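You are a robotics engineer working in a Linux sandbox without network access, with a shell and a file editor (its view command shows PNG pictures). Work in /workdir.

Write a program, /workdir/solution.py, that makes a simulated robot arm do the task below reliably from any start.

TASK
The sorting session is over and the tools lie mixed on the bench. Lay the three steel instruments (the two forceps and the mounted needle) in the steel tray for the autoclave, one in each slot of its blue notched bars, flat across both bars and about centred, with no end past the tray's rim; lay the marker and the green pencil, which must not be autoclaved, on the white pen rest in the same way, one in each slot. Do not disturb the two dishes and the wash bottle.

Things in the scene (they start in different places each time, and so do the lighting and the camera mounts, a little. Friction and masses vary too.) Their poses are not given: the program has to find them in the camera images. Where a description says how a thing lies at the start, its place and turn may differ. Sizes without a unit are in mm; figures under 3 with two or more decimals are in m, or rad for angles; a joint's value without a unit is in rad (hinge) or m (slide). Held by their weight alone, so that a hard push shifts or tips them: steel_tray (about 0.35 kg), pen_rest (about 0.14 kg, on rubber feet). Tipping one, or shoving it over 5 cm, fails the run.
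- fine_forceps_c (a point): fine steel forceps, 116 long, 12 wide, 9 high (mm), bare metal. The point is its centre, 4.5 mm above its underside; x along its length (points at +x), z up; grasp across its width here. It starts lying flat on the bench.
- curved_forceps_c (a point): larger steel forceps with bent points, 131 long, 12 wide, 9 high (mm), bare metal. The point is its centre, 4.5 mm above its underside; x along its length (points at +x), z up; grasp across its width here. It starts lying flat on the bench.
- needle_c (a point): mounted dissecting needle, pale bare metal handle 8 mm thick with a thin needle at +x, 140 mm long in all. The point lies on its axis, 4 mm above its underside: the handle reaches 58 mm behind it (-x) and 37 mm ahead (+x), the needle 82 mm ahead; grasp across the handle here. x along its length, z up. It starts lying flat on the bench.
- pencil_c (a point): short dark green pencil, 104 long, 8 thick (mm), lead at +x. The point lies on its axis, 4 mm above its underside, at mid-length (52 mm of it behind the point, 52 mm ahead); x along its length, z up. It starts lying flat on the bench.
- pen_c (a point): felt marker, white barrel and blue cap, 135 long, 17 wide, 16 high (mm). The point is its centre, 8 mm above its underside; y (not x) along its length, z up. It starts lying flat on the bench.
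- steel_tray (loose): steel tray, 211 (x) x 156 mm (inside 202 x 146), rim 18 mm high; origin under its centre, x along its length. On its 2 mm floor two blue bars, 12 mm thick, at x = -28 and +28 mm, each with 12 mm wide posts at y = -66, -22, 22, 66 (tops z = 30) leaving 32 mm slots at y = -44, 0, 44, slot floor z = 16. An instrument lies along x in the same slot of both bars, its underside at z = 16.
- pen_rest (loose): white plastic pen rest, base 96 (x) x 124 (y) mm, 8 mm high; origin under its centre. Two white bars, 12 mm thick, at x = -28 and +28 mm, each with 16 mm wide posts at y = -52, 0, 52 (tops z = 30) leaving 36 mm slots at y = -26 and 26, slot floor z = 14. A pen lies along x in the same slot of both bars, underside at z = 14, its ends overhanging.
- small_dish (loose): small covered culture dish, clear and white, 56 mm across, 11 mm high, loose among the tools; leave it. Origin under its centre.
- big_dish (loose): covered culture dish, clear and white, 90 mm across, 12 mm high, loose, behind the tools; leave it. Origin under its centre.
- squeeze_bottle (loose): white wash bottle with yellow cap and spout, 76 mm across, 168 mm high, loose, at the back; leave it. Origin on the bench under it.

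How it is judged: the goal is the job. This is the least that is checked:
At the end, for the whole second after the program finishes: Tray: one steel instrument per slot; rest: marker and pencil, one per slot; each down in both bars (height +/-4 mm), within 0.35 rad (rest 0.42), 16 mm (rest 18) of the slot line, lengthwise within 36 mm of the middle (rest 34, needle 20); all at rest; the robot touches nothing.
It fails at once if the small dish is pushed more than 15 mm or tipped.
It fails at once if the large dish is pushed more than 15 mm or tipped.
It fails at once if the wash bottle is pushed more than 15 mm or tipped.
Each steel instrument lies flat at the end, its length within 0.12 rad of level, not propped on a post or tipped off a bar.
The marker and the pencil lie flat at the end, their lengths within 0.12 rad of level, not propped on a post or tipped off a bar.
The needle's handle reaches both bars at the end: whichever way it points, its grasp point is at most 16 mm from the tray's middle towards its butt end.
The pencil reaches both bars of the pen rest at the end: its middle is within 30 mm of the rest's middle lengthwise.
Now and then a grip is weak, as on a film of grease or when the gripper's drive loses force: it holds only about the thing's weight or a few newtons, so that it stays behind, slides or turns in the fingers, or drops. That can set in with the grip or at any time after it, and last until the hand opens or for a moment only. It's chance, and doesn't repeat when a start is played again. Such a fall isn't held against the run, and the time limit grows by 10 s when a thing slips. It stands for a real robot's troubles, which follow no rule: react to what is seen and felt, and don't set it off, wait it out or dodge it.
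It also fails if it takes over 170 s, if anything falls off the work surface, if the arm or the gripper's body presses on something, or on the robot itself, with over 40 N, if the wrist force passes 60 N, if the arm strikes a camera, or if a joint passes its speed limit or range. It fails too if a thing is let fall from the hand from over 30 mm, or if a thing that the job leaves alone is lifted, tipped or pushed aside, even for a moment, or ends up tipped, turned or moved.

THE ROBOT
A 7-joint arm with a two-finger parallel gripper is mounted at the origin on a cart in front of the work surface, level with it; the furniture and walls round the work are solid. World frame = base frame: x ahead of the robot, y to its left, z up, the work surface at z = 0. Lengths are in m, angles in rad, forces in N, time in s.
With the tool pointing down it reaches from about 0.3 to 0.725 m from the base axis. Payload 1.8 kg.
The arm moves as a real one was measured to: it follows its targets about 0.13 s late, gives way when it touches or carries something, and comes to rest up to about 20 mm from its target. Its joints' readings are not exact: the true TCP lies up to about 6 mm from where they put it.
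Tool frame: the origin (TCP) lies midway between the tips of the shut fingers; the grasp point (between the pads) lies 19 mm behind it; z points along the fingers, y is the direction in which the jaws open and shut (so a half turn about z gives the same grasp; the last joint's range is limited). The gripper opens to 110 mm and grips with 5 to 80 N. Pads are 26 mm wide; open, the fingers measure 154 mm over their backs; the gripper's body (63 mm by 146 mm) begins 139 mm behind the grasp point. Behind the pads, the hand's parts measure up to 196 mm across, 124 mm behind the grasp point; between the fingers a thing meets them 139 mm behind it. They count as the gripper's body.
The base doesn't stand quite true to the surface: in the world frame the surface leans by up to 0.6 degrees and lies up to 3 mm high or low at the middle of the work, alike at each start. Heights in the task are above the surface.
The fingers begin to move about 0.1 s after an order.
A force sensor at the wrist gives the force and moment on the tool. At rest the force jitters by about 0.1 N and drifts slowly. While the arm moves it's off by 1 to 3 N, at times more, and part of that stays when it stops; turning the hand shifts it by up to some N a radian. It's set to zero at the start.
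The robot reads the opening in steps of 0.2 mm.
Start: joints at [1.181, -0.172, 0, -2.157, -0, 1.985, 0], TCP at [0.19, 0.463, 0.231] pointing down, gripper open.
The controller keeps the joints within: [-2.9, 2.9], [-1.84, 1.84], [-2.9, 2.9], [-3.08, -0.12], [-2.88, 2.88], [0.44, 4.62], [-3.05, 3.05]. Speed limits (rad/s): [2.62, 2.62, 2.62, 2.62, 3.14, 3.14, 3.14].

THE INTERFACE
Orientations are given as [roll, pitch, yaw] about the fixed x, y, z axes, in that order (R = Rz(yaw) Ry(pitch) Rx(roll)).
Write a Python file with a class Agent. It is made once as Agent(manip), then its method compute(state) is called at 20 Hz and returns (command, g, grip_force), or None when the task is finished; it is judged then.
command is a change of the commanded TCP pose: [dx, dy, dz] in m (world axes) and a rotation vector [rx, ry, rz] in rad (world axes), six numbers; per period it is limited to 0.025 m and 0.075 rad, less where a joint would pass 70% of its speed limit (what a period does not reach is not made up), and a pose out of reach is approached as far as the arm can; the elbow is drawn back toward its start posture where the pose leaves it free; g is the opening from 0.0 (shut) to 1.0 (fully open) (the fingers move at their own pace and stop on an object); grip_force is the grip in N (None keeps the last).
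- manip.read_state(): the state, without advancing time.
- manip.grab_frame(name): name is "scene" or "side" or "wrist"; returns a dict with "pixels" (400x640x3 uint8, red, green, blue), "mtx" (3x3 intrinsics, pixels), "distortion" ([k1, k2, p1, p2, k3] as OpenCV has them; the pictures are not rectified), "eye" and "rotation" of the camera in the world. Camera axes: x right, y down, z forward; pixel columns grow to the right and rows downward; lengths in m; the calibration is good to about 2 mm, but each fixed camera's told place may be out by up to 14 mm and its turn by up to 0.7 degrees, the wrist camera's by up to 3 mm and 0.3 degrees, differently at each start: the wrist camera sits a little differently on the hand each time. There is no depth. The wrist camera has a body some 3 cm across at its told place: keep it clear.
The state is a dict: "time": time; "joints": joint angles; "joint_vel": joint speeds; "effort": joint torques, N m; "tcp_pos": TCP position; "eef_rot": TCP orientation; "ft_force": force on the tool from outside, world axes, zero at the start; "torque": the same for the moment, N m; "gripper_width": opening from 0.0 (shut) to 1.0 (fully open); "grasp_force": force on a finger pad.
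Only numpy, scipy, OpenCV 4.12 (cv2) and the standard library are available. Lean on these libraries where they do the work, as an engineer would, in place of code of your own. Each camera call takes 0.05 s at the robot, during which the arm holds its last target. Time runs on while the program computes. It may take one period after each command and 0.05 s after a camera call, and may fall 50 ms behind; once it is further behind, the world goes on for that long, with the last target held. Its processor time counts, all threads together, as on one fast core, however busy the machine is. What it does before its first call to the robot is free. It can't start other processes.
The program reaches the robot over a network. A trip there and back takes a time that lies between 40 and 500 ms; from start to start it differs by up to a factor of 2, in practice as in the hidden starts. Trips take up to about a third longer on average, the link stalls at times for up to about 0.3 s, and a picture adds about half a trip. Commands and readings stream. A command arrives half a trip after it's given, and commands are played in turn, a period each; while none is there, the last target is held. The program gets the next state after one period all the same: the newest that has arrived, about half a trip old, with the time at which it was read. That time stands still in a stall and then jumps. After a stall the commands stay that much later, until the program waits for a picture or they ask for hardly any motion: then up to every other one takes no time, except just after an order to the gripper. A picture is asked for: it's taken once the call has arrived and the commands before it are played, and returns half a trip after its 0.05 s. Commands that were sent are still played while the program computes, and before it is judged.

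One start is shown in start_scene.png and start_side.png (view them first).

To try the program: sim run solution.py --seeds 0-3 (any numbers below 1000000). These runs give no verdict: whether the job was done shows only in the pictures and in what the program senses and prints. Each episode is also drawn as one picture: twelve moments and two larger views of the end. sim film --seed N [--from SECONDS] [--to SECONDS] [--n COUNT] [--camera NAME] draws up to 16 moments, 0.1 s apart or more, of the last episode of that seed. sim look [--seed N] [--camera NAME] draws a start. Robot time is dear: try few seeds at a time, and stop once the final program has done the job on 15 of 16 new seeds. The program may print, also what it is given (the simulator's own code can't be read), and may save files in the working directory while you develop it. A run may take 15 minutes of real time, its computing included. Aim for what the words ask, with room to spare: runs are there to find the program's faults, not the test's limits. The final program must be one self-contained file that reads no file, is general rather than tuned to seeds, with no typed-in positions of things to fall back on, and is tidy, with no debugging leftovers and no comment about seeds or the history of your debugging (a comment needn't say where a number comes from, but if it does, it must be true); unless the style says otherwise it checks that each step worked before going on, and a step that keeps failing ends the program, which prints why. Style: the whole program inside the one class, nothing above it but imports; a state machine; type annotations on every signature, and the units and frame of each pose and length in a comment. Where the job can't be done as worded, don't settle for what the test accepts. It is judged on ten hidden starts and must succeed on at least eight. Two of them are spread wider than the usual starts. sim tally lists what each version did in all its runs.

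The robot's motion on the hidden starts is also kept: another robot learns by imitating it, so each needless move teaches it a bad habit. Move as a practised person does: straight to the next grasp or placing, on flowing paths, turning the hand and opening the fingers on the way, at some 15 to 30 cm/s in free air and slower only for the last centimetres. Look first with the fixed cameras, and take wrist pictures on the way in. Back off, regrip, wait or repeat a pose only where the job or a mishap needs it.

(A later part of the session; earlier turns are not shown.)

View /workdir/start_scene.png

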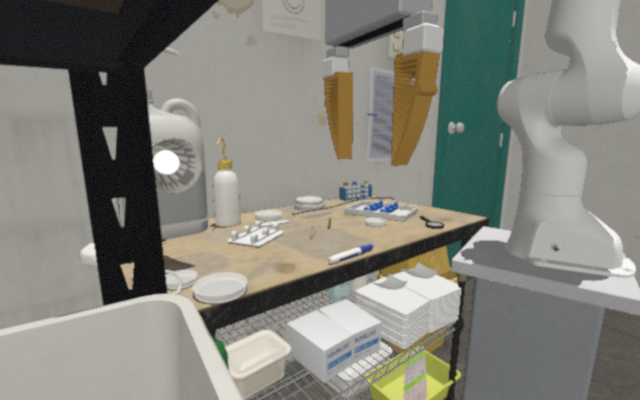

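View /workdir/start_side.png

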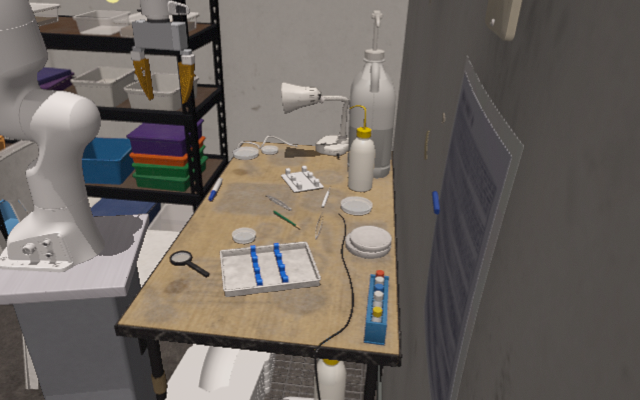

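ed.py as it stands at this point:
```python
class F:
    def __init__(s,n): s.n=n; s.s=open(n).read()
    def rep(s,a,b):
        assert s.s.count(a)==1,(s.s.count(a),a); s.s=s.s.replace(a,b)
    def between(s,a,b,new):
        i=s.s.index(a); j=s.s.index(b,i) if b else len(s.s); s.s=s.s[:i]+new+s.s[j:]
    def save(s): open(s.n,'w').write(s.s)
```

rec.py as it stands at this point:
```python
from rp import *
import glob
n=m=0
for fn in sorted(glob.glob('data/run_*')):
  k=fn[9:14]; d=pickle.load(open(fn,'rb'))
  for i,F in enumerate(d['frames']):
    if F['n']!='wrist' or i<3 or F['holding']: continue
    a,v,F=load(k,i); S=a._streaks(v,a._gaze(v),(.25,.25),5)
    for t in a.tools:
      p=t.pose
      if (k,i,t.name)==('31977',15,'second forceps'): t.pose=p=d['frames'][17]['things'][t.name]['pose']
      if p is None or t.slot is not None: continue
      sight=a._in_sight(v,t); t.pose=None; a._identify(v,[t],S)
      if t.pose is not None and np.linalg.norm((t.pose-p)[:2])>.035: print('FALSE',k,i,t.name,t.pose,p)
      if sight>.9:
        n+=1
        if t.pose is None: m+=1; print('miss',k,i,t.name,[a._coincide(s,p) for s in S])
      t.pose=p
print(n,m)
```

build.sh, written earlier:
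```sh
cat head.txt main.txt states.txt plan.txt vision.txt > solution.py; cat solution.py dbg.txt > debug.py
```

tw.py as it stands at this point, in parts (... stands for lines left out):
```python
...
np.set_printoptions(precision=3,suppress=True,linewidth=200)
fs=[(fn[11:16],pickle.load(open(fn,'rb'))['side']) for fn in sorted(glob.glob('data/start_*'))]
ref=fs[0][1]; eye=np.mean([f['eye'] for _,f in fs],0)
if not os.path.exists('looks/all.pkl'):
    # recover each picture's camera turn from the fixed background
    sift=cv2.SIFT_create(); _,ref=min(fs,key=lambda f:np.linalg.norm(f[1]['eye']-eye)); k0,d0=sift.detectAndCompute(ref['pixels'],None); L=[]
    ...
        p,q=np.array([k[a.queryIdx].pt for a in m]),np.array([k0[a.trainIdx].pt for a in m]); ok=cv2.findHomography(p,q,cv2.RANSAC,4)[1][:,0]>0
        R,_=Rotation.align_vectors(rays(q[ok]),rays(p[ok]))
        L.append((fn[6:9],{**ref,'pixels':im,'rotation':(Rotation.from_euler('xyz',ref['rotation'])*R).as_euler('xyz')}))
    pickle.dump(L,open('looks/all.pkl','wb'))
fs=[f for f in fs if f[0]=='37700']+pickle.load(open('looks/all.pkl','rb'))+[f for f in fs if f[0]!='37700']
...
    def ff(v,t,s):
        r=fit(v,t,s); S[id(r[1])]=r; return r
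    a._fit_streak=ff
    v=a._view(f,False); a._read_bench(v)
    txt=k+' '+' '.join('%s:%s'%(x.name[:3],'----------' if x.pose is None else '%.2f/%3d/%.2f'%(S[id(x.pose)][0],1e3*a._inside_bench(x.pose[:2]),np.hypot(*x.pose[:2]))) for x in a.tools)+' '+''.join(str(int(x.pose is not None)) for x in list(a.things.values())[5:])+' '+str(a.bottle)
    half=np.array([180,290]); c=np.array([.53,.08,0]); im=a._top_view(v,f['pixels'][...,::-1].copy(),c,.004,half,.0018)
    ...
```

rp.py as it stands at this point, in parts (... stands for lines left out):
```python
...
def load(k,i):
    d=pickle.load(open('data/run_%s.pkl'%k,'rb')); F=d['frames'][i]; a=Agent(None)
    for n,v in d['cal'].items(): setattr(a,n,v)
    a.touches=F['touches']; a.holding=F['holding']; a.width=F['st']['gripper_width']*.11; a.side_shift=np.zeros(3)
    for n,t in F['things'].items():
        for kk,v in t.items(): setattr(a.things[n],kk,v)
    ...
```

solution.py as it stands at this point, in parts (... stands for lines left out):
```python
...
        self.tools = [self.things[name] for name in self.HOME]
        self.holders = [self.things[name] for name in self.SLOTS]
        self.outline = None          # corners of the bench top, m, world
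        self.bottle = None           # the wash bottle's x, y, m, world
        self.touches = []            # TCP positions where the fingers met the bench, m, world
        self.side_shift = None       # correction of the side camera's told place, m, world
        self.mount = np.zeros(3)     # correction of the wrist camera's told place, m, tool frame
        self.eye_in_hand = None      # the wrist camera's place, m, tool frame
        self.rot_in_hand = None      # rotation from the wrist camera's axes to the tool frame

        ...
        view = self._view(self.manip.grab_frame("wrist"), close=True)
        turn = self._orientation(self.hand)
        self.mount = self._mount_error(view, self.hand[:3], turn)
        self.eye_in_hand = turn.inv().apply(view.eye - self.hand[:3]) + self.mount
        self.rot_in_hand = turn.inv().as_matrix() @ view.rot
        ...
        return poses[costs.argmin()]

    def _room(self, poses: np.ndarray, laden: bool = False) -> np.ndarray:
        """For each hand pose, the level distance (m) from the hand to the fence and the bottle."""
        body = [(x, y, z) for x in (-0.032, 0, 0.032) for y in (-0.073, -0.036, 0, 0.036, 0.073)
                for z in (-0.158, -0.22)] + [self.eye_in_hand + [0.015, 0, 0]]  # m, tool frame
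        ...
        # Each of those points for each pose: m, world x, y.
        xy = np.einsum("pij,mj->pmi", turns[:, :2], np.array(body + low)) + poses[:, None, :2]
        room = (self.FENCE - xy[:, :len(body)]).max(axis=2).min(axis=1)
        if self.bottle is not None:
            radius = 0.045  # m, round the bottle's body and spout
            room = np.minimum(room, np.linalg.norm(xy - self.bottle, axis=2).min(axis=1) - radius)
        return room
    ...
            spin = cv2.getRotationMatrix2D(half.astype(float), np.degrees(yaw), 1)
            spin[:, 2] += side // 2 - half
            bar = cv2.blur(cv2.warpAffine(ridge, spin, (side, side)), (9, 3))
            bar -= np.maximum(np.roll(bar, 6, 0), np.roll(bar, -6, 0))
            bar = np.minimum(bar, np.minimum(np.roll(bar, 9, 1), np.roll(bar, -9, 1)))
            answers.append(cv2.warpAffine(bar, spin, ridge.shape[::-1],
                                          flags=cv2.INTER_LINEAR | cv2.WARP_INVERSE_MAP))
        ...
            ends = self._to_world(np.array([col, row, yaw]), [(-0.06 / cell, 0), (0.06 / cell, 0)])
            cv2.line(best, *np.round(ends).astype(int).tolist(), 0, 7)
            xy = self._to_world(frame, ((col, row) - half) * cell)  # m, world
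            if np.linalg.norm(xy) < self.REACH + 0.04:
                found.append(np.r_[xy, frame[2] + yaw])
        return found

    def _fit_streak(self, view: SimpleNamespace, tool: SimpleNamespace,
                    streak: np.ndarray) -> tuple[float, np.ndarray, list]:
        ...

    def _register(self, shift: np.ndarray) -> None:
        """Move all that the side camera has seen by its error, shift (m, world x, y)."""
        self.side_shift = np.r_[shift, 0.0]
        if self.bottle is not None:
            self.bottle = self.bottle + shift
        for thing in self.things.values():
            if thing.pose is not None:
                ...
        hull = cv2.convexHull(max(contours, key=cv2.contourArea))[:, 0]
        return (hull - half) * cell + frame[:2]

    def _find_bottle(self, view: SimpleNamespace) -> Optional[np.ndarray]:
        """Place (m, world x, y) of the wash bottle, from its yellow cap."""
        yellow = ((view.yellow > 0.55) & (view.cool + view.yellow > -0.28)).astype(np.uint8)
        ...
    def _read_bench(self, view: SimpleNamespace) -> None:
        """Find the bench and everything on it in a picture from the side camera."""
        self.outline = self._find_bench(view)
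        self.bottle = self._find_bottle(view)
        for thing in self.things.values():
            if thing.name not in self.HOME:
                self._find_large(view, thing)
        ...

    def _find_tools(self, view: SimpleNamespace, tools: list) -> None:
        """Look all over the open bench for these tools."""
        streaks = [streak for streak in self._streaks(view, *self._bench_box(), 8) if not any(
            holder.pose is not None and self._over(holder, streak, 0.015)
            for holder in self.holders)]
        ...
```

View /workdir/w1.png

View /workdir/w2.png

```bash
cd /workdir && cat > sk.py <<'E'
import pickle,cv2,numpy as np,sys
from solution import *
D=dict(pickle.load(open('looks/all.pkl','rb'))); D['37700']=pickle.load(open('data/start_37700.pkl','rb'))['side']; o=[]
for k in sys.argv[1:]:
    a=Agent(None); b=a._bars_in; c=[]
    def bb(r,fr,cell,n):
        f=b(r,fr,cell,n); im=cv2.cvtColor(np.clip(r*150,0,255).astype(np.uint8),8); im=cv2.resize(im,None,fx=1.5,fy=1.5); h=np.array(r.shape[::-1])//2
        for i,p in enumerate(f): cv2.putText(im,str(i),(((p[:2]-fr[:2])/cell+h)*1.5).astype(int).tolist(),0,.45,(0,0,255))
        cv2.putText(im,k,(5,20),0,.6,(0,255,255)); c.append(cv2.resize(im,(360,540))); return f
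    a._bars_in=bb; a._read_bench(a._view(D[k],False)); o.append(c[0])
cv2.imwrite('m2.png',np.vstack([np.hstack(o[:5]),np.hstack(o[5:10])]))
E
timeout 200 python3 sk.py 37700 203 220 227 230 241 210 211 207 222; python3 -c "
import cv2,numpy as np
cv2.imwrite('m3.png',np.hstack([cv2.resize(cv2.imread('looks/%d.png'%k)[60:260,240:420],None,fx=2.5,fy=2.5) for k in (214,228,230,231)]))"
```

View /workdir/m2.png

View /workdir/m3.png

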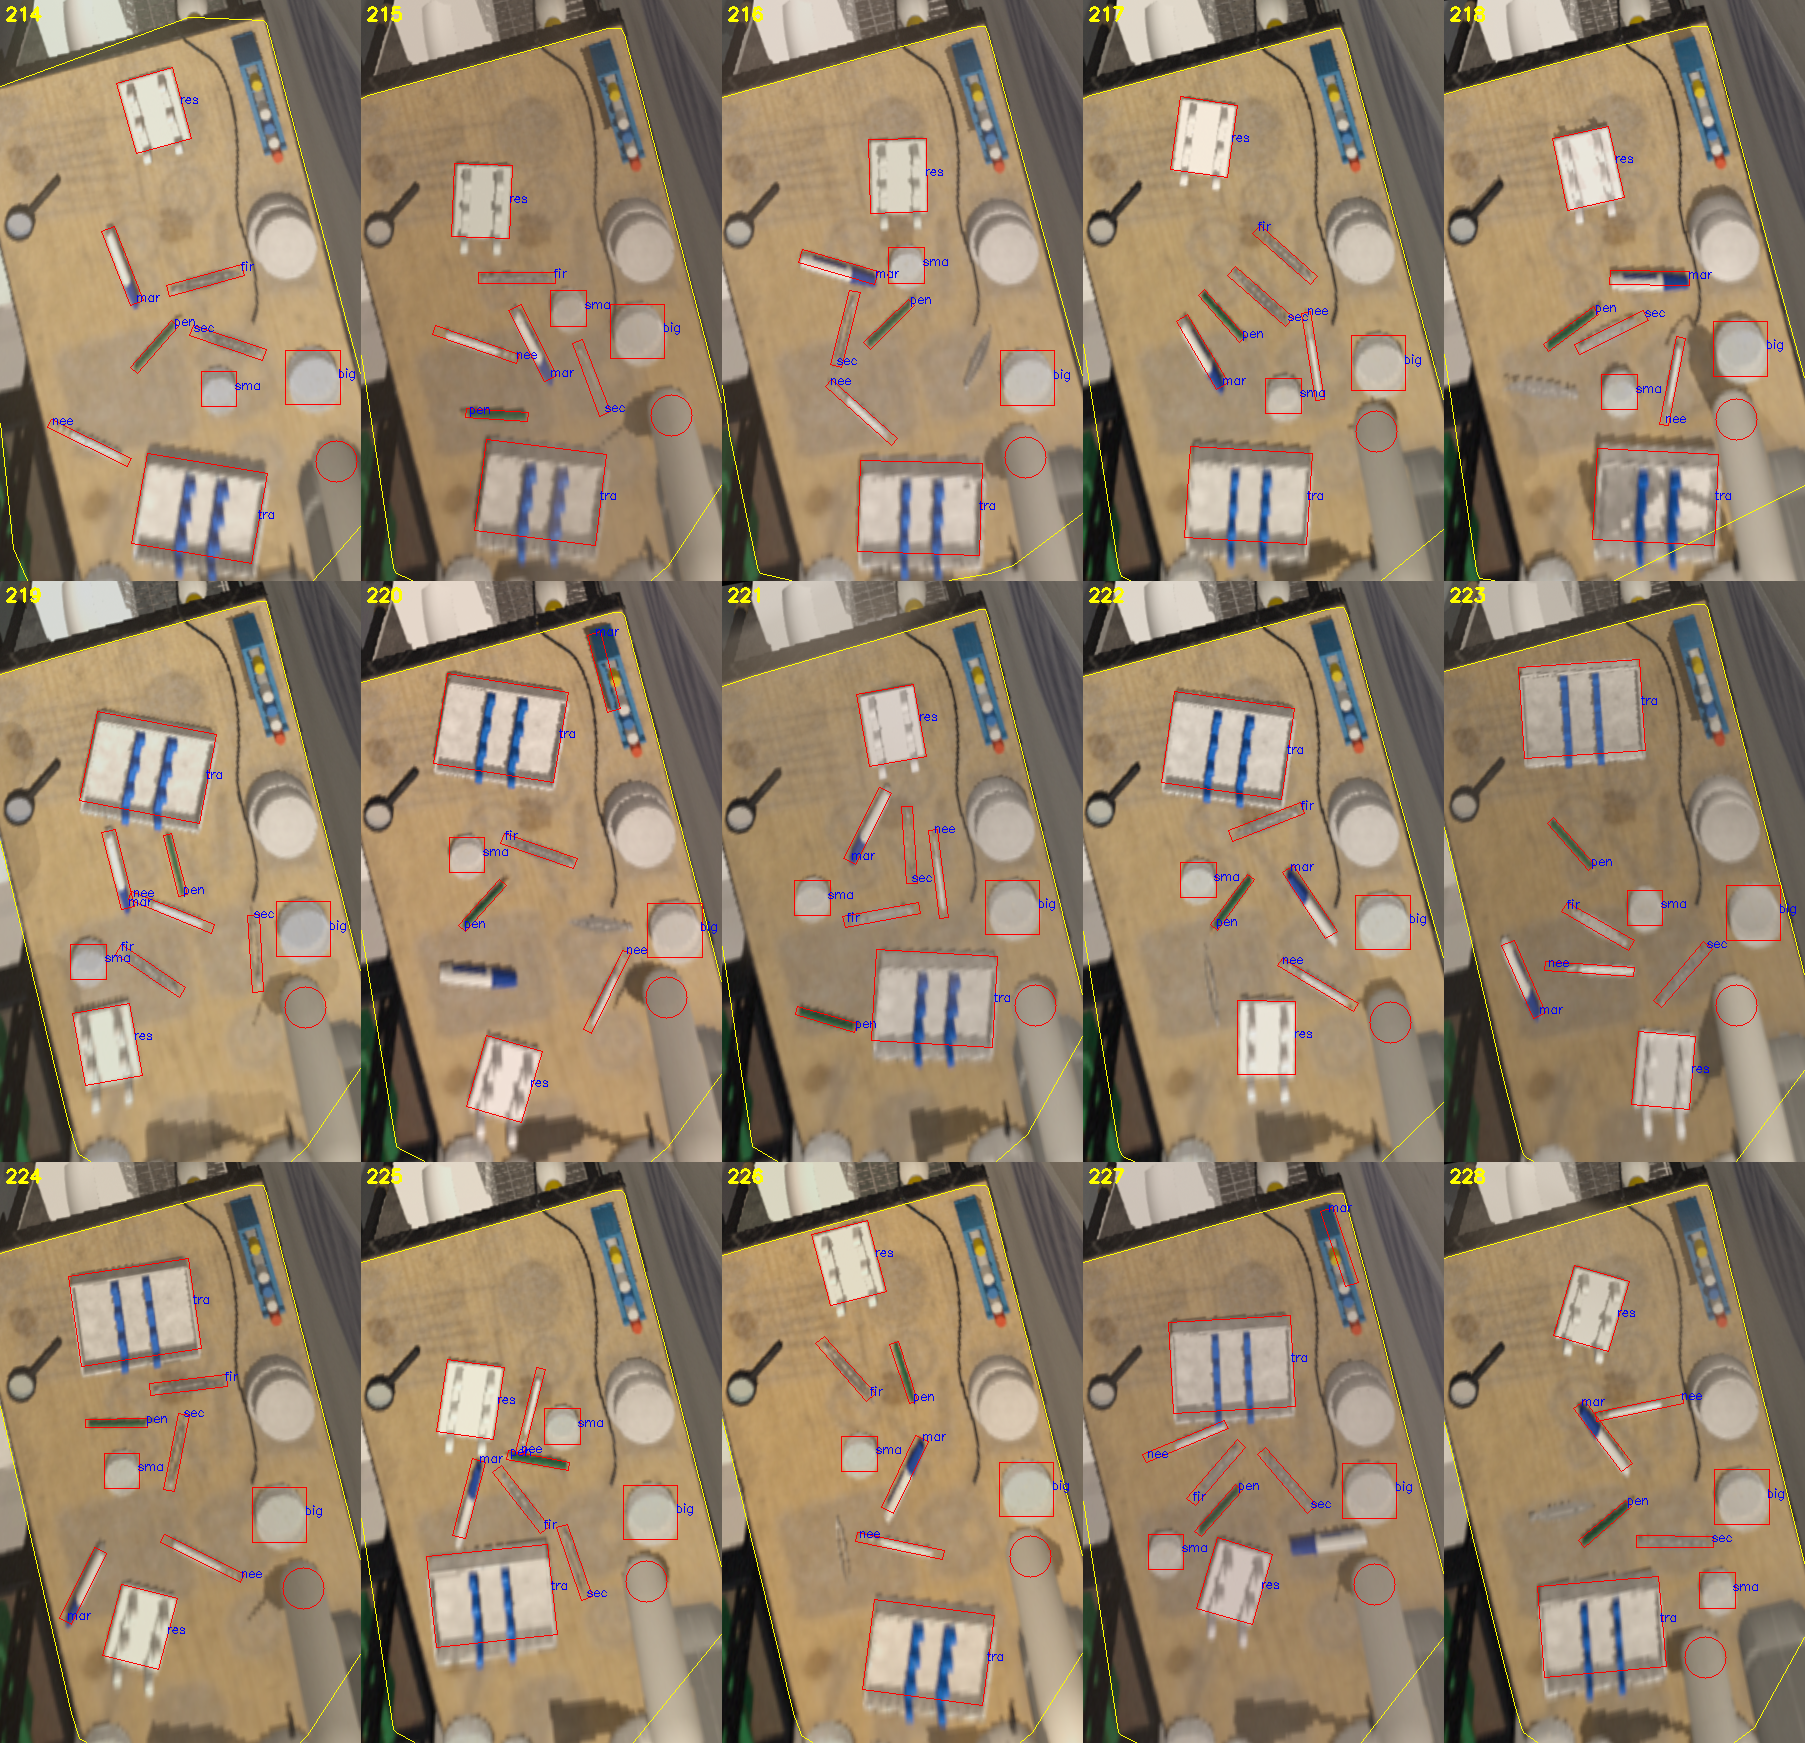

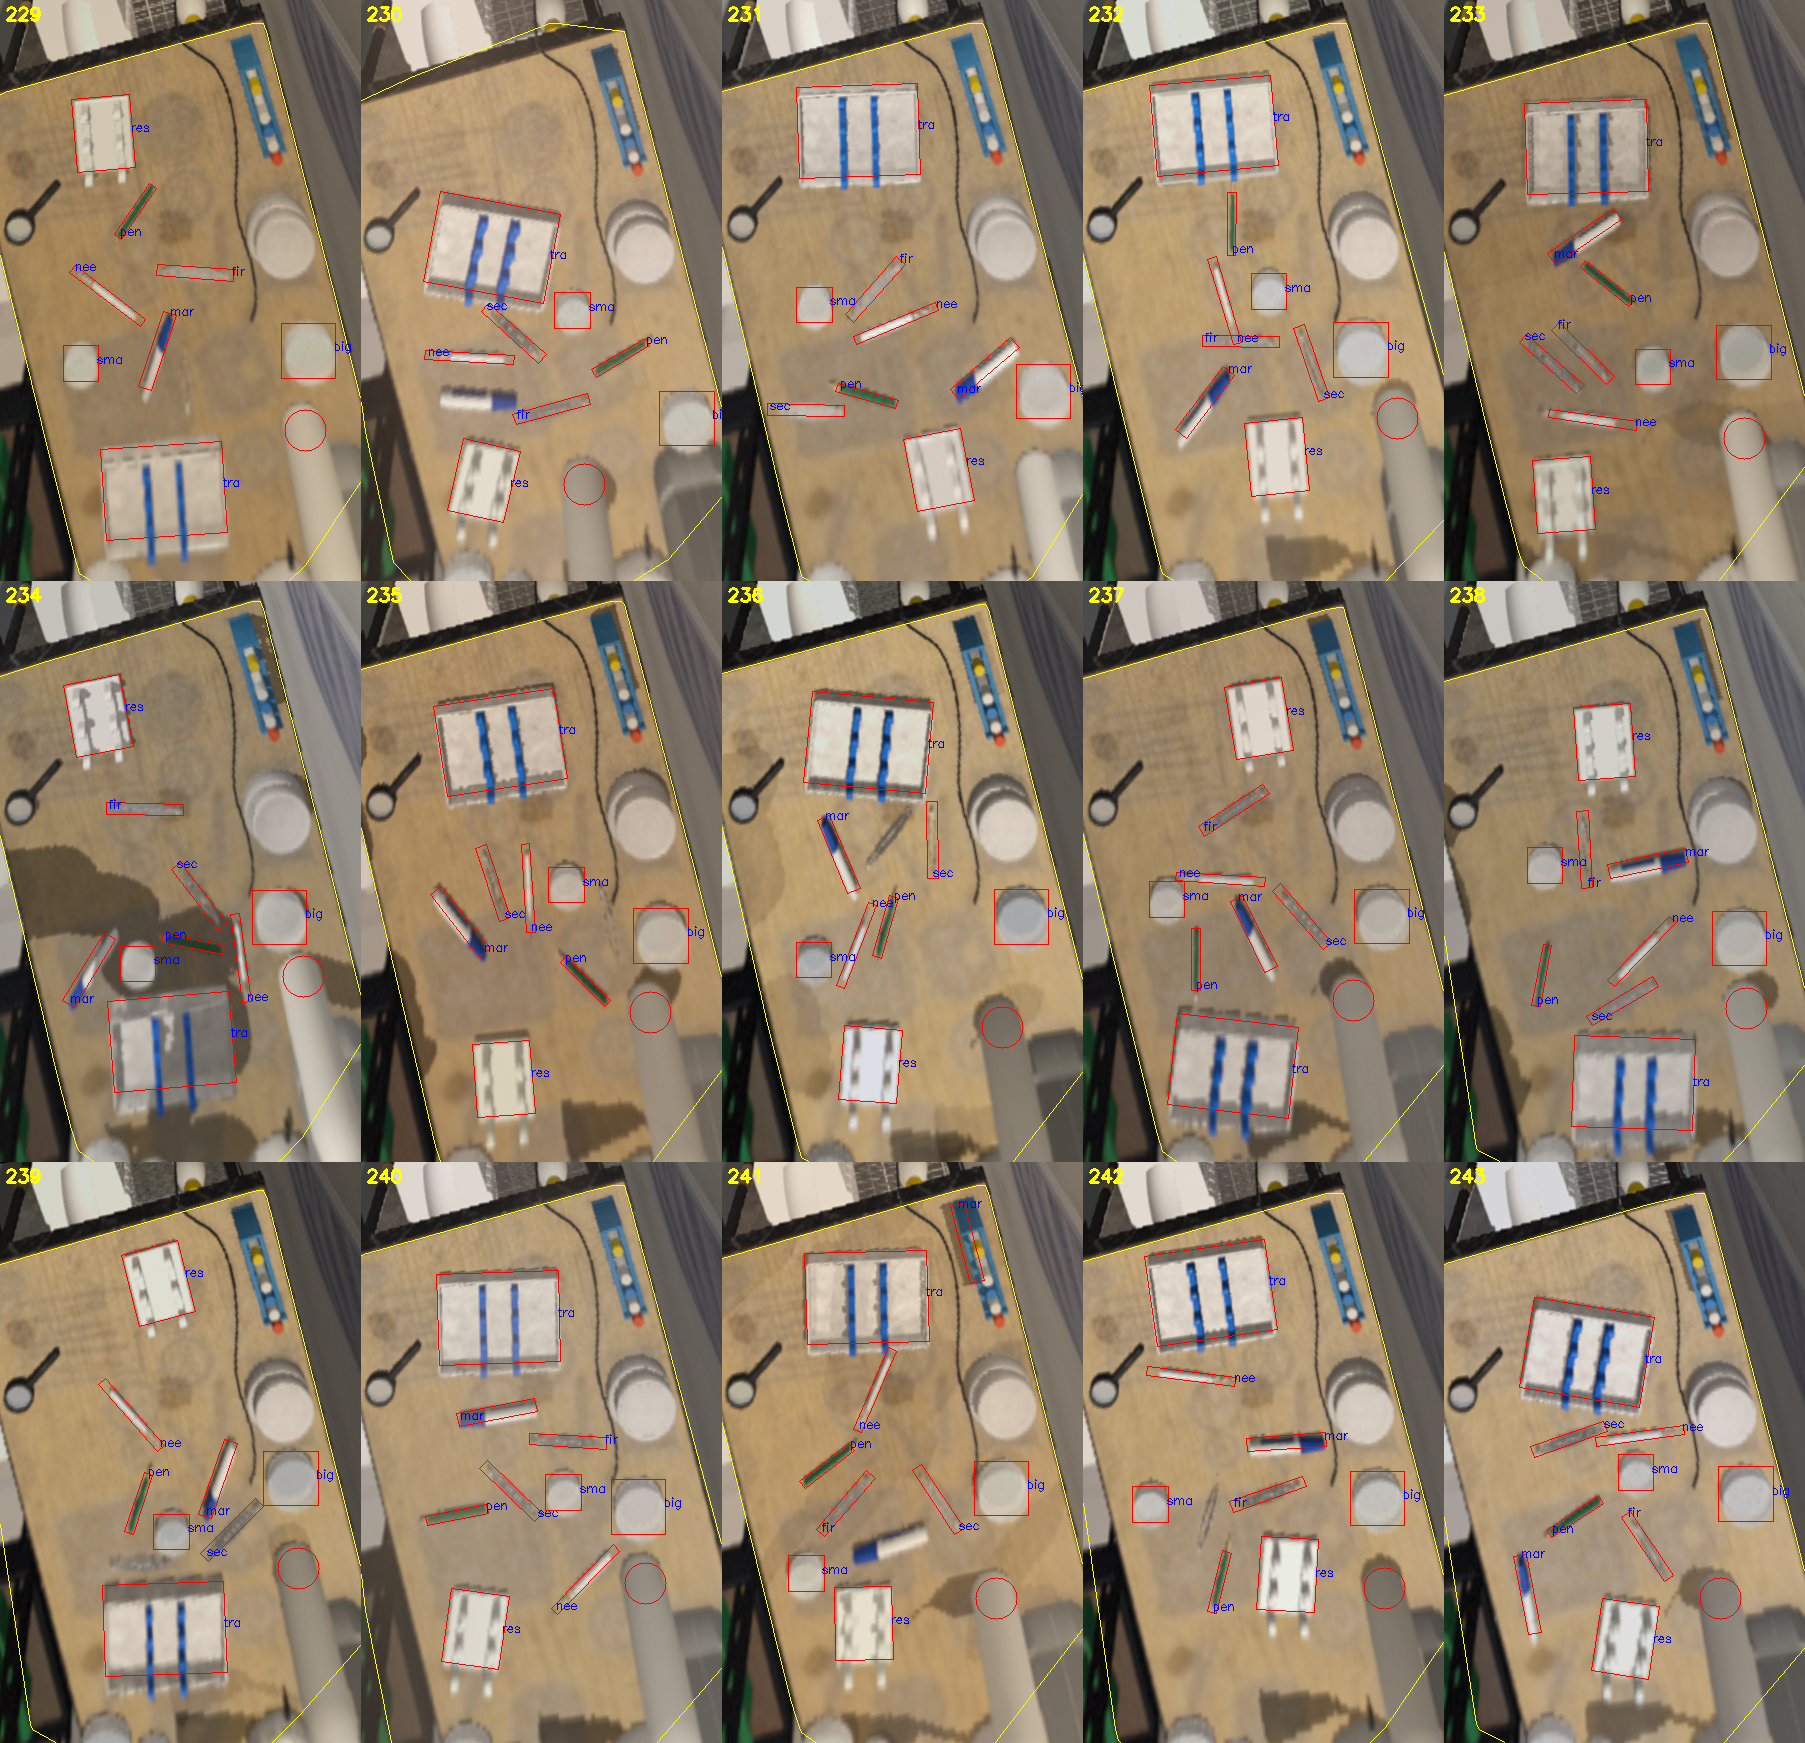

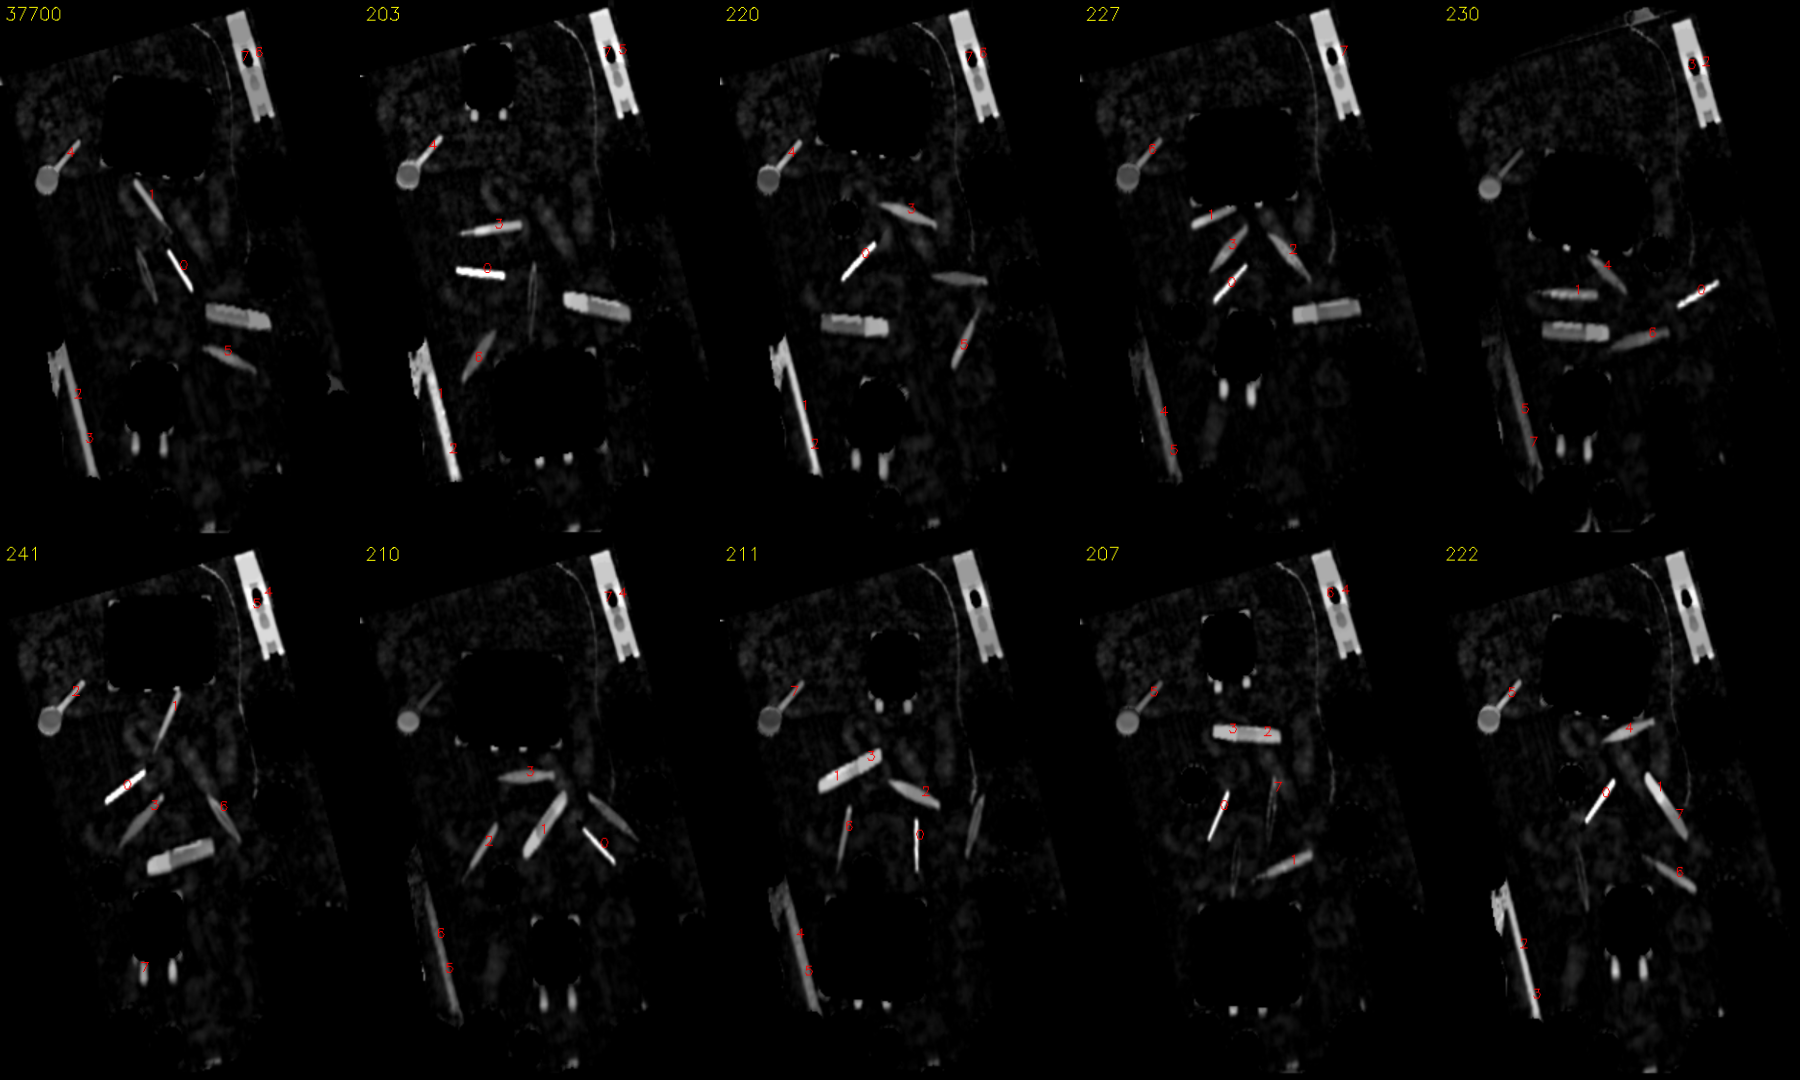

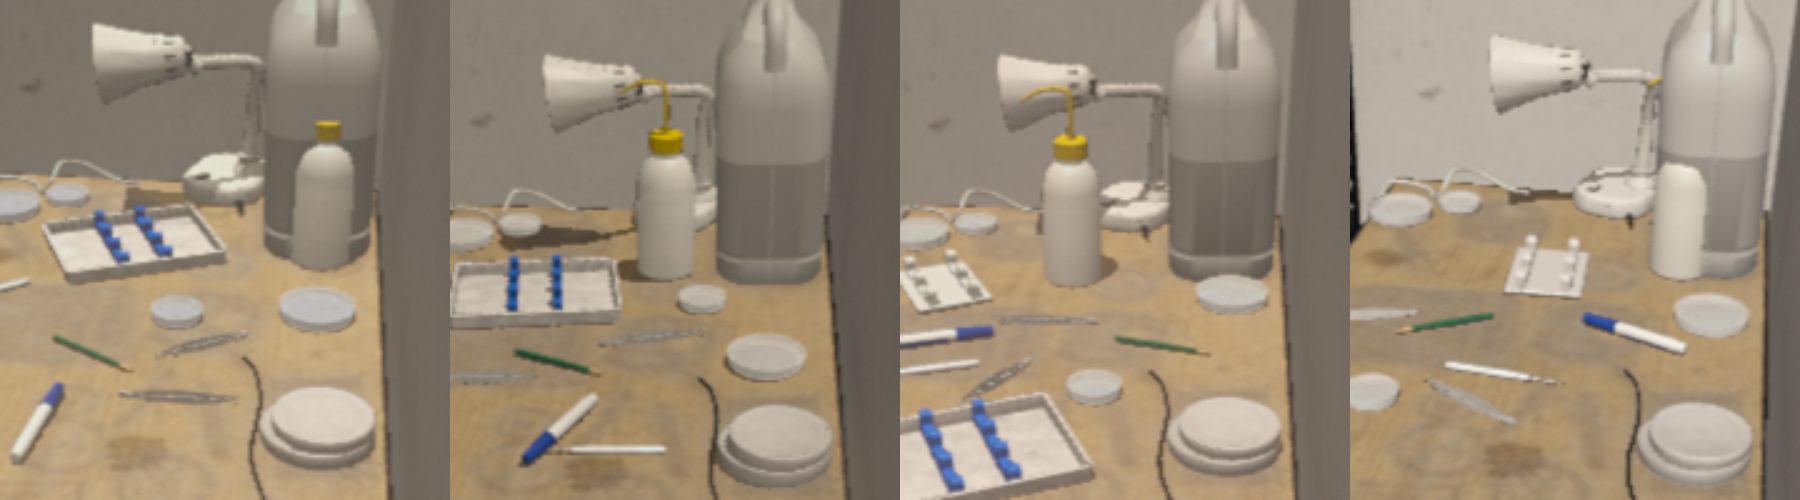

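```bash
cd /workdir && python3 - <<'E'
from ed import F
f=F('vision.txt')
f.rep("""            bar -= np.maximum(np.roll(bar, 6, 0), np.roll(bar, -6, 0))
""","""            # Seen at a slant the marker looks broad, so its flanks are sought farther out too.
            near, far = (np.maximum(np.roll(bar, k, 0), np.roll(bar, -k, 0)) for k in (6, 9))
            bar -= np.minimum(near, 0.3 * near + 0.7 * far)
""")
f.rep("""            if np.linalg.norm(xy) < self.REACH + 0.04:
                found.append(np.r_[xy, frame[2] + yaw])
        return found
""","""            if self._workable(xy):
                found.append(np.r_[xy, frame[2] + yaw])
        return found

    def _workable(self, xy: np.ndarray) -> bool:
        \"\"\"Whether the hand can get to a world point (m): in reach, and not up against the wall.\"\"\"
        return np.linalg.norm(xy) < self.REACH + 0.04 and self._off_wall(xy) > 0.09

    def _off_wall(self, xy: np.ndarray) -> np.ndarray:
        \"\"\"How far (m) world points (m; x, y) lie in front of the wall.\"\"\"
        return self.wall[2] - xy @ self.wall[:2]
""")
f.rep("""    def _find_bottle(self""","""    def _find_wall(self) -> np.ndarray:
        \"\"\"The bench's back edge: its normal (world x, y) and its distance (m) from the base.\"\"\"
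        corners = cv2.approxPolyDP(self.outline.astype(np.float32), 0.015, True)[:, 0]  # m, world
        edges = np.roll(corners, -1, axis=0) - corners  # m, world, anticlockwise
        edge = edges[edges[:, 1].argmax()]
        normal = np.array([edge[1], -edge[0]]) / np.linalg.norm(edge)
        return np.r_[normal, (self.outline @ normal).max()]

    def _find_bottle(self""")
f.rep("""        self.bottle = self._find_bottle(view)
""","""        self.wall = self._find_wall()
        self.bottle = self._find_bottle(view)
""")
f.rep("*self._bench_box(), 8) if not any(","*self._bench_box(), 11) if not any(")
f.rep("""        self.side_shift = np.r_[shift, 0.0]
""","""        self.side_shift = np.r_[shift, 0.0]
        self.wall[2] += shift @ self.wall[:2]
""")
f.save()
f=F('plan.txt')
f.rep("the level distance (m) from the hand to the fence and the bottle.","the hand's level distance (m) from fence, wall and bottle.")
f.rep("""        if self.bottle is not None:
            radius""","""        room = np.minimum(room, self._off_wall(xy).min(axis=1))
        if self.bottle is not None:
            radius""")
f.save()
f=F('main.txt')
f.rep("""        self.bottle = None  ""","""        self.wall = None             # the wall's normal (world x, y) and distance from the base, m
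        self.bottle = None  """)
f.save()
f=F('rp.py'); f.rep("    a.touches=F","    a.wall=a._find_wall(); a.touches=F"); f.save()
E
sh build.sh; awk 'length>100' solution.py; sed -i 's/v=a._view(f,False); a._read_bench(v)/T=time.process_time(); v=a._view(f,False); a._read_bench(v); k+=" %.2f"%(time.process_time()-T)/' tw.py; timeout 400 python3 tw.py; timeout 900 python3 rec.py | tail -8; python3 -c "
import pickle;print(pickle.load(open('data/run_14365.pkl','rb'))['cal']['eye_in_hand'])"
```

```text
37700 1.48 fir:0.88/248/0.71 sec:0.80/245/0.48 nee:0.96/278/0.46 pen:0.91/301/0.54 mar:0.83/204/0.69 1111 [0.775 0.34 ] [ 0.963 -0.269  0.761]
200 1.40 fir:0.94/263/0.58 sec:0.88/143/0.42 nee:0.95/168/0.52 pen:0.94/ 80/0.49 mar:0.89/193/0.68 1111 [0.708 0.264] [ 0.97  -0.243  0.757]
201 1.34 fir:0.83/237/0.41 sec:0.87/289/0.55 nee:0.96/284/0.48 pen:0.94/152/0.43 mar:0.89/273/0.48 1111 [0.707 0.29 ] [ 0.97  -0.243  0.76 ]
202 1.83 fir:0.72/188/0.58 sec:0.93/298/0.54 nee:0.95/238/0.45 pen:0.94/180/0.67 mar:0.93/151/0.46 1111 [0.744 0.304] [ 0.968 -0.253  0.757]
203 1.98 fir:0.93/153/0.51 sec:0.85/281/0.54 nee:0.92/219/0.42 pen:0.93/182/0.42 mar:0.88/204/0.67 1111 [0.77  0.284] [ 0.968 -0.251  0.756]
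204 1.75 fir:0.95/283/0.49 sec:0.95/270/0.46 nee:0.96/239/0.54 pen:0.95/302/0.54 mar:0.89/201/0.42 1111 [0.74  0.302] [ 0.969 -0.245  0.756]
205 1.46 fir:0.93/174/0.43 sec:0.92/225/0.44 nee:0.92/143/0.48 pen:0.91/194/0.65 mar:0.89/209/0.57 1111 [0.745 0.323] [ 0.969 -0.247  0.769]
206 1.53 fir:0.94/196/0.42 sec:0.87/261/0.64 nee:0.96/299/0.50 pen:0.90/233/0.41 mar:0.83/241/0.51 1111 [0.729 0.32 ] [ 0.967 -0.254  0.757]
207 1.32 fir:---------- sec:0.68/275/0.56 nee:0.94/279/0.63 pen:0.94/185/0.46 mar:0.96/282/0.49 1111 [0.763 0.337] [ 0.97  -0.244  0.766]
208 1.30 fir:0.91/210/0.53 sec:0.89/154/0.69 nee:0.96/206/0.46 pen:0.91/259/0.58 mar:0.84/ 94/0.47 1111 [0.703 0.277] [ 0.968 -0.251  0.757]
209 1.60 fir:0.89/268/0.58 sec:0.82/215/0.58 nee:0.93/259/0.63 pen:0.90/145/0.45 mar:0.87/211/0.42 1111 [0.74  0.298] [ 0.969 -0.246  0.758]
210 1.45 fir:0.94/288/0.49 sec:0.90/159/0.68 nee:0.96/171/0.46 pen:0.89/200/0.67 mar:0.87/298/0.55 1111 [0.741 0.299] [ 0.967 -0.254  0.754]
211 1.28 fir:0.93/162/0.69 sec:0.92/270/0.55 nee:0.95/184/0.45 pen:0.93/289/0.59 mar:0.93/220/0.42 1111 [0.724 0.336] [ 0.969 -0.247  0.763]
212 1.43 fir:0.93/233/0.47 sec:0.92/228/0.44 nee:0.94/169/0.44 pen:0.91/172/0.68 mar:0.87/176/0.49 1111 [0.731 0.337] [ 0.969 -0.247  0.755]
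213 1.50 fir:0.87/241/0.67 sec:0.77/ 55/0.48 nee:0.92/239/0.64 pen:0.93/196/0.58 mar:0.92/270/0.52 1111 [0.749 0.357] [ 0.966 -0.259  0.765]
214 1.59 fir:0.91/225/0.58 sec:0.83/216/0.64 nee:0.93/156/0.51 pen:0.90/291/0.52 mar:0.85/249/0.43 1111 [0.812 0.389] [ 0.965 -0.261  0.766]
215 1.41 fir:0.95/298/0.49 sec:0.64/216/0.66 nee:0.93/207/0.45 pen:0.92/225/0.54 mar:0.82/301/0.54 1111 [0.765 0.305] [ 0.968 -0.253  0.756]
216 1.51 fir:0.94/173/0.70 sec:0.65/238/0.45 nee:0.95/239/0.55 pen:0.88/311/0.53 mar:0.91/237/0.42 1111 [0.752 0.381] [ 0.968 -0.252  0.771]
217 1.50 fir:0.94/206/0.57 sec:0.92/269/0.53 nee:0.93/206/0.65 pen:0.92/255/0.47 mar:0.87/210/0.46 1111 [0.734 0.335] [ 0.966 -0.257  0.757]
218 1.62 fir:0.89/304/0.53 sec:0.85/162/0.46 nee:0.96/231/0.66 pen:0.94/233/0.46 mar:0.88/221/0.58 1111 [0.732 0.312] [ 0.965 -0.264  0.763]
219 1.53 fir:0.94/208/0.54 sec:0.69/175/0.70 nee:0.97/270/0.54 pen:0.91/276/0.53 mar:0.83/195/0.43 1111 [0.756 0.325] [ 0.97  -0.244  0.766]
220 1.38 fir:0.94/258/0.53 sec:0.89/185/0.66 nee:0.94/203/0.71 pen:0.90/223/0.45 mar:0.82/198/0.49 1111 [0.756 0.308] [ 0.966 -0.257  0.755]
221 1.87 fir:0.88/293/0.52 sec:0.75/237/0.54 nee:0.96/199/0.60 pen:0.95/166/0.52 mar:0.85/292/0.47 1111 [0.771 0.321] [ 0.971 -0.239  0.758]
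222 1.64 fir:0.87/241/0.54 sec:0.67/210/0.53 nee:0.94/230/0.69 pen:0.93/273/0.49 mar:0.90/205/0.63 1111 [0.76  0.353] [ 0.962 -0.274  0.76 ]
223 1.16 fir:0.94/228/0.52 sec:0.87/212/0.69 nee:0.88/196/0.53 pen:0.94/215/0.44 mar:0.87/ 77/0.44 1111 [0.732 0.322] [ 0.967 -0.254  0.759]
224 1.42 fir:0.91/221/0.55 sec:0.85/272/0.53 nee:0.96/275/0.63 pen:0.89/197/0.42 mar:0.76/ 73/0.48 1111 [0.753 0.325] [ 0.969 -0.248  0.761]
225 1.62 fir:0.91/289/0.52 sec:0.81/254/0.65 nee:0.95/263/0.51 pen:0.90/271/0.53 mar:0.87/197/0.43 1111 [0.721 0.314] [ 0.968 -0.25   0.757]
226 1.35 fir:0.94/237/0.43 sec:0.68/154/0.49 nee:0.95/256/0.58 pen:0.91/230/0.54 mar:0.90/274/0.55 1111 [0.761 0.267] [ 0.968 -0.25   0.763]
227 1.55 fir:0.95/245/0.46 sec:0.93/230/0.59 nee:0.81/199/0.40 pen:0.93/239/0.49 mar:0.88/187/0.69 1111 [0.731 0.318] [ 0.968 -0.25   0.753]
228 1.38 fir:0.89/160/0.45 sec:0.84/217/0.67 nee:0.93/220/0.56 pen:0.95/237/0.54 mar:0.95/272/0.50 1111 [0.677 0.45 ] [ 0.97  -0.243  0.762]
229 1.26 fir:0.94/239/0.55 sec:0.77/270/0.59 nee:0.93/171/0.41 pen:0.93/256/0.45 mar:0.88/234/0.53 1111 [0.756 0.332] [ 0.969 -0.245  0.762]
230 1.56 fir:0.91/297/0.62 sec:0.87/288/0.51 nee:0.89/203/0.45 pen:0.90/154/0.70 mar:0.84/210/0.50 1111 [0.608 0.43 ] [ 0.969 -0.247  0.758]
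231 1.35 fir:0.92/251/0.49 sec:0.85/ 79/0.46 nee:0.90/273/0.54 pen:0.95/192/0.54 mar:0.91/158/0.71 1111 None [ 0.967 -0.254  0.759]
232 1.39 fir:0.92/239/0.52 sec:0.71/224/0.65 nee:0.94/229/0.47 pen:0.89/274/0.48 mar:0.87/151/0.51 1111 [0.772 0.311] [ 0.968 -0.251  0.772]
233 1.39 fir:0.96/200/0.50 sec:0.93/140/0.45 nee:0.92/188/0.57 pen:0.91/272/0.50 mar:0.91/253/0.46 1111 [0.747 0.348] [ 0.97  -0.244  0.763]
234 1.29 fir:0.93/265/0.47 sec:0.85/238/0.58 nee:0.97/193/0.68 pen:0.95/271/0.59 mar:0.89/100/0.45 1111 [0.752 0.27 ] [ 0.97  -0.244  0.756]
235 1.65 fir:0.91/209/0.46 sec:0.72/174/0.67 nee:0.95/269/0.52 pen:0.93/240/0.67 mar:0.86/136/0.42 1111 [0.727 0.335] [ 0.968 -0.252  0.76 ]
236 1.28 fir:0.76/200/0.59 sec:---------- nee:0.95/187/0.50 pen:0.93/246/0.53 mar:0.96/194/0.42 1111 [0.711 0.362] [ 0.969 -0.247  0.762]
237 1.58 fir:0.95/274/0.48 sec:0.87/214/0.62 nee:0.93/221/0.46 pen:0.95/143/0.47 mar:0.94/255/0.55 1111 [0.693 0.314] [ 0.968 -0.25   0.755]
238 1.67 fir:0.93/299/0.61 sec:0.60/274/0.46 nee:0.96/266/0.61 pen:0.93/162/0.47 mar:0.89/216/0.58 1111 [0.75  0.328] [ 0.968 -0.251  0.755]
239 1.49 fir:0.90/208/0.66 sec:0.85/240/0.54 nee:0.96/264/0.44 pen:0.91/253/0.49 mar:0.88/210/0.61 1111 [0.743 0.29 ] [ 0.969 -0.245  0.759]
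240 1.40 fir:0.93/219/0.58 sec:0.92/284/0.50 nee:0.91/254/0.68 pen:0.84/182/0.43 mar:0.86/275/0.45 1111 [0.718 0.316] [ 0.966 -0.259  0.763]
241 1.67 fir:0.90/180/0.46 sec:0.86/223/0.62 nee:0.94/281/0.48 pen:0.90/165/0.41 mar:0.85/238/0.56 1111 [0.7   0.344] [ 0.97  -0.244  0.761]
242 1.74 fir:0.90/269/0.56 sec:0.67/218/0.47 nee:0.97/225/0.40 pen:0.91/222/0.55 mar:0.91/213/0.58 1111 [0.749 0.325] [ 0.969 -0.248  0.754]
243 1.69 fir:0.93/261/0.63 sec:0.90/244/0.43 nee:0.97/225/0.56 pen:0.97/233/0.48 mar:0.95/126/0.49 1111 [0.703 0.344] [ 0.968 -0.251  0.754]
244 1.32 fir:0.94/221/0.49 sec:0.89/251/0.65 nee:0.95/165/0.57 pen:0.92/272/0.48 mar:0.81/166/0.49 1111 [0.742 0.339] [ 0.969 -0.245  0.76 ]
14856 1.28 fir:0.94/264/0.53 sec:0.85/215/0.70 nee:0.95/153/0.41 pen:0.88/268/0.52 mar:0.92/230/0.56 1111 [0.742 0.218] [ 0.964 -0.264  0.776]
23664 1.23 fir:0.92/271/0.54 sec:0.89/178/0.68 nee:0.93/292/0.57 pen:0.92/271/0.60 mar:0.91/210/0.43 1111 [0.739 0.371] [ 0.969 -0.248  0.789]
30823 1.37 fir:0.94/241/0.57 sec:0.93/156/0.50 nee:0.98/246/0.50 pen:0.89/246/0.67 mar:0.87/ 95/0.54 1111 [0.769 0.298] [ 0.959 -0.283  0.785]
34480 1.36 fir:0.80/272/0.53 sec:0.77/244/0.60 nee:0.94/ 81/0.50 pen:0.91/160/0.71 mar:0.84/159/0.45 1111 [0.697 0.252] [ 0.967 -0.256  0.793]
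34539 1.54 fir:0.93/234/0.58 sec:0.70/268/0.54 nee:0.94/172/0.42 pen:0.87/224/0.47 mar:0.94/245/0.63 1111 [0.752 0.313] [ 0.963 -0.269  0.772]
43068 1.48 fir:0.93/249/0.50 sec:0.91/181/0.68 nee:0.96/261/0.47 pen:0.87/110/0.46 mar:0.90/247/0.55 1111 [0.778 0.252] [ 0.962 -0.275  0.783]
53261 1.50 fir:0.95/219/0.59 sec:0.92/301/0.53 nee:0.97/230/0.62 pen:0.84/270/0.54 mar:0.77/180/0.45 1111 [0.783 0.294] [ 0.967 -0.257  0.779]
58505 1.81 fir:0.95/278/0.50 sec:0.76/241/0.48 nee:0.91/217/0.52 pen:0.88/295/0.57 mar:0.85/232/0.57 1111 [0.727 0.347] [ 0.969 -0.249  0.772]
80587 1.37 fir:0.91/281/0.51 sec:0.77/277/0.56 nee:0.95/213/0.42 pen:0.89/199/0.57 mar:0.89/171/0.67 1111 [0.738 0.299] [ 0.969 -0.245  0.767]
89351 1.63 fir:0.94/266/0.46 sec:0.84/206/0.66 nee:0.95/223/0.44 pen:0.92/284/0.55 mar:0.91/269/0.51 1111 [0.74  0.272] [ 0.969 -0.248  0.763]
90247 1.63 fir:0.91/162/0.46 sec:0.67/193/0.60 nee:0.91/207/0.46 pen:0.88/285/0.52 mar:0.96/304/0.64 1111 [0.783 0.264] [ 0.963 -0.269  0.774]
94464 1.60 fir:0.85/243/0.53 sec:0.67/265/0.53 nee:0.92/195/0.42 pen:0.94/238/0.43 mar:0.85/178/0.67 1111 [0.731 0.354] [ 0.964 -0.267  0.769]
miss 31977 5 marker [np.True_, np.False_, np.False_, np.False_, np.False_, np.False_, np.False_, np.False_, np.False_, np.False_]
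miss 31977 6 second forceps [np.False_, np.False_, np.False_, np.True_, np.False_, np.False_]
miss 41085 4 second forceps [np.False_, np.False_, np.True_, np.False_, np.False_, np.False_]
miss 90108 25 first forceps [np.False_, np.True_, np.False_, np.False_, np.False_, np.False_, np.False_]
101 4
[ 0.07304136  0.02442909 -0.22121784]
```

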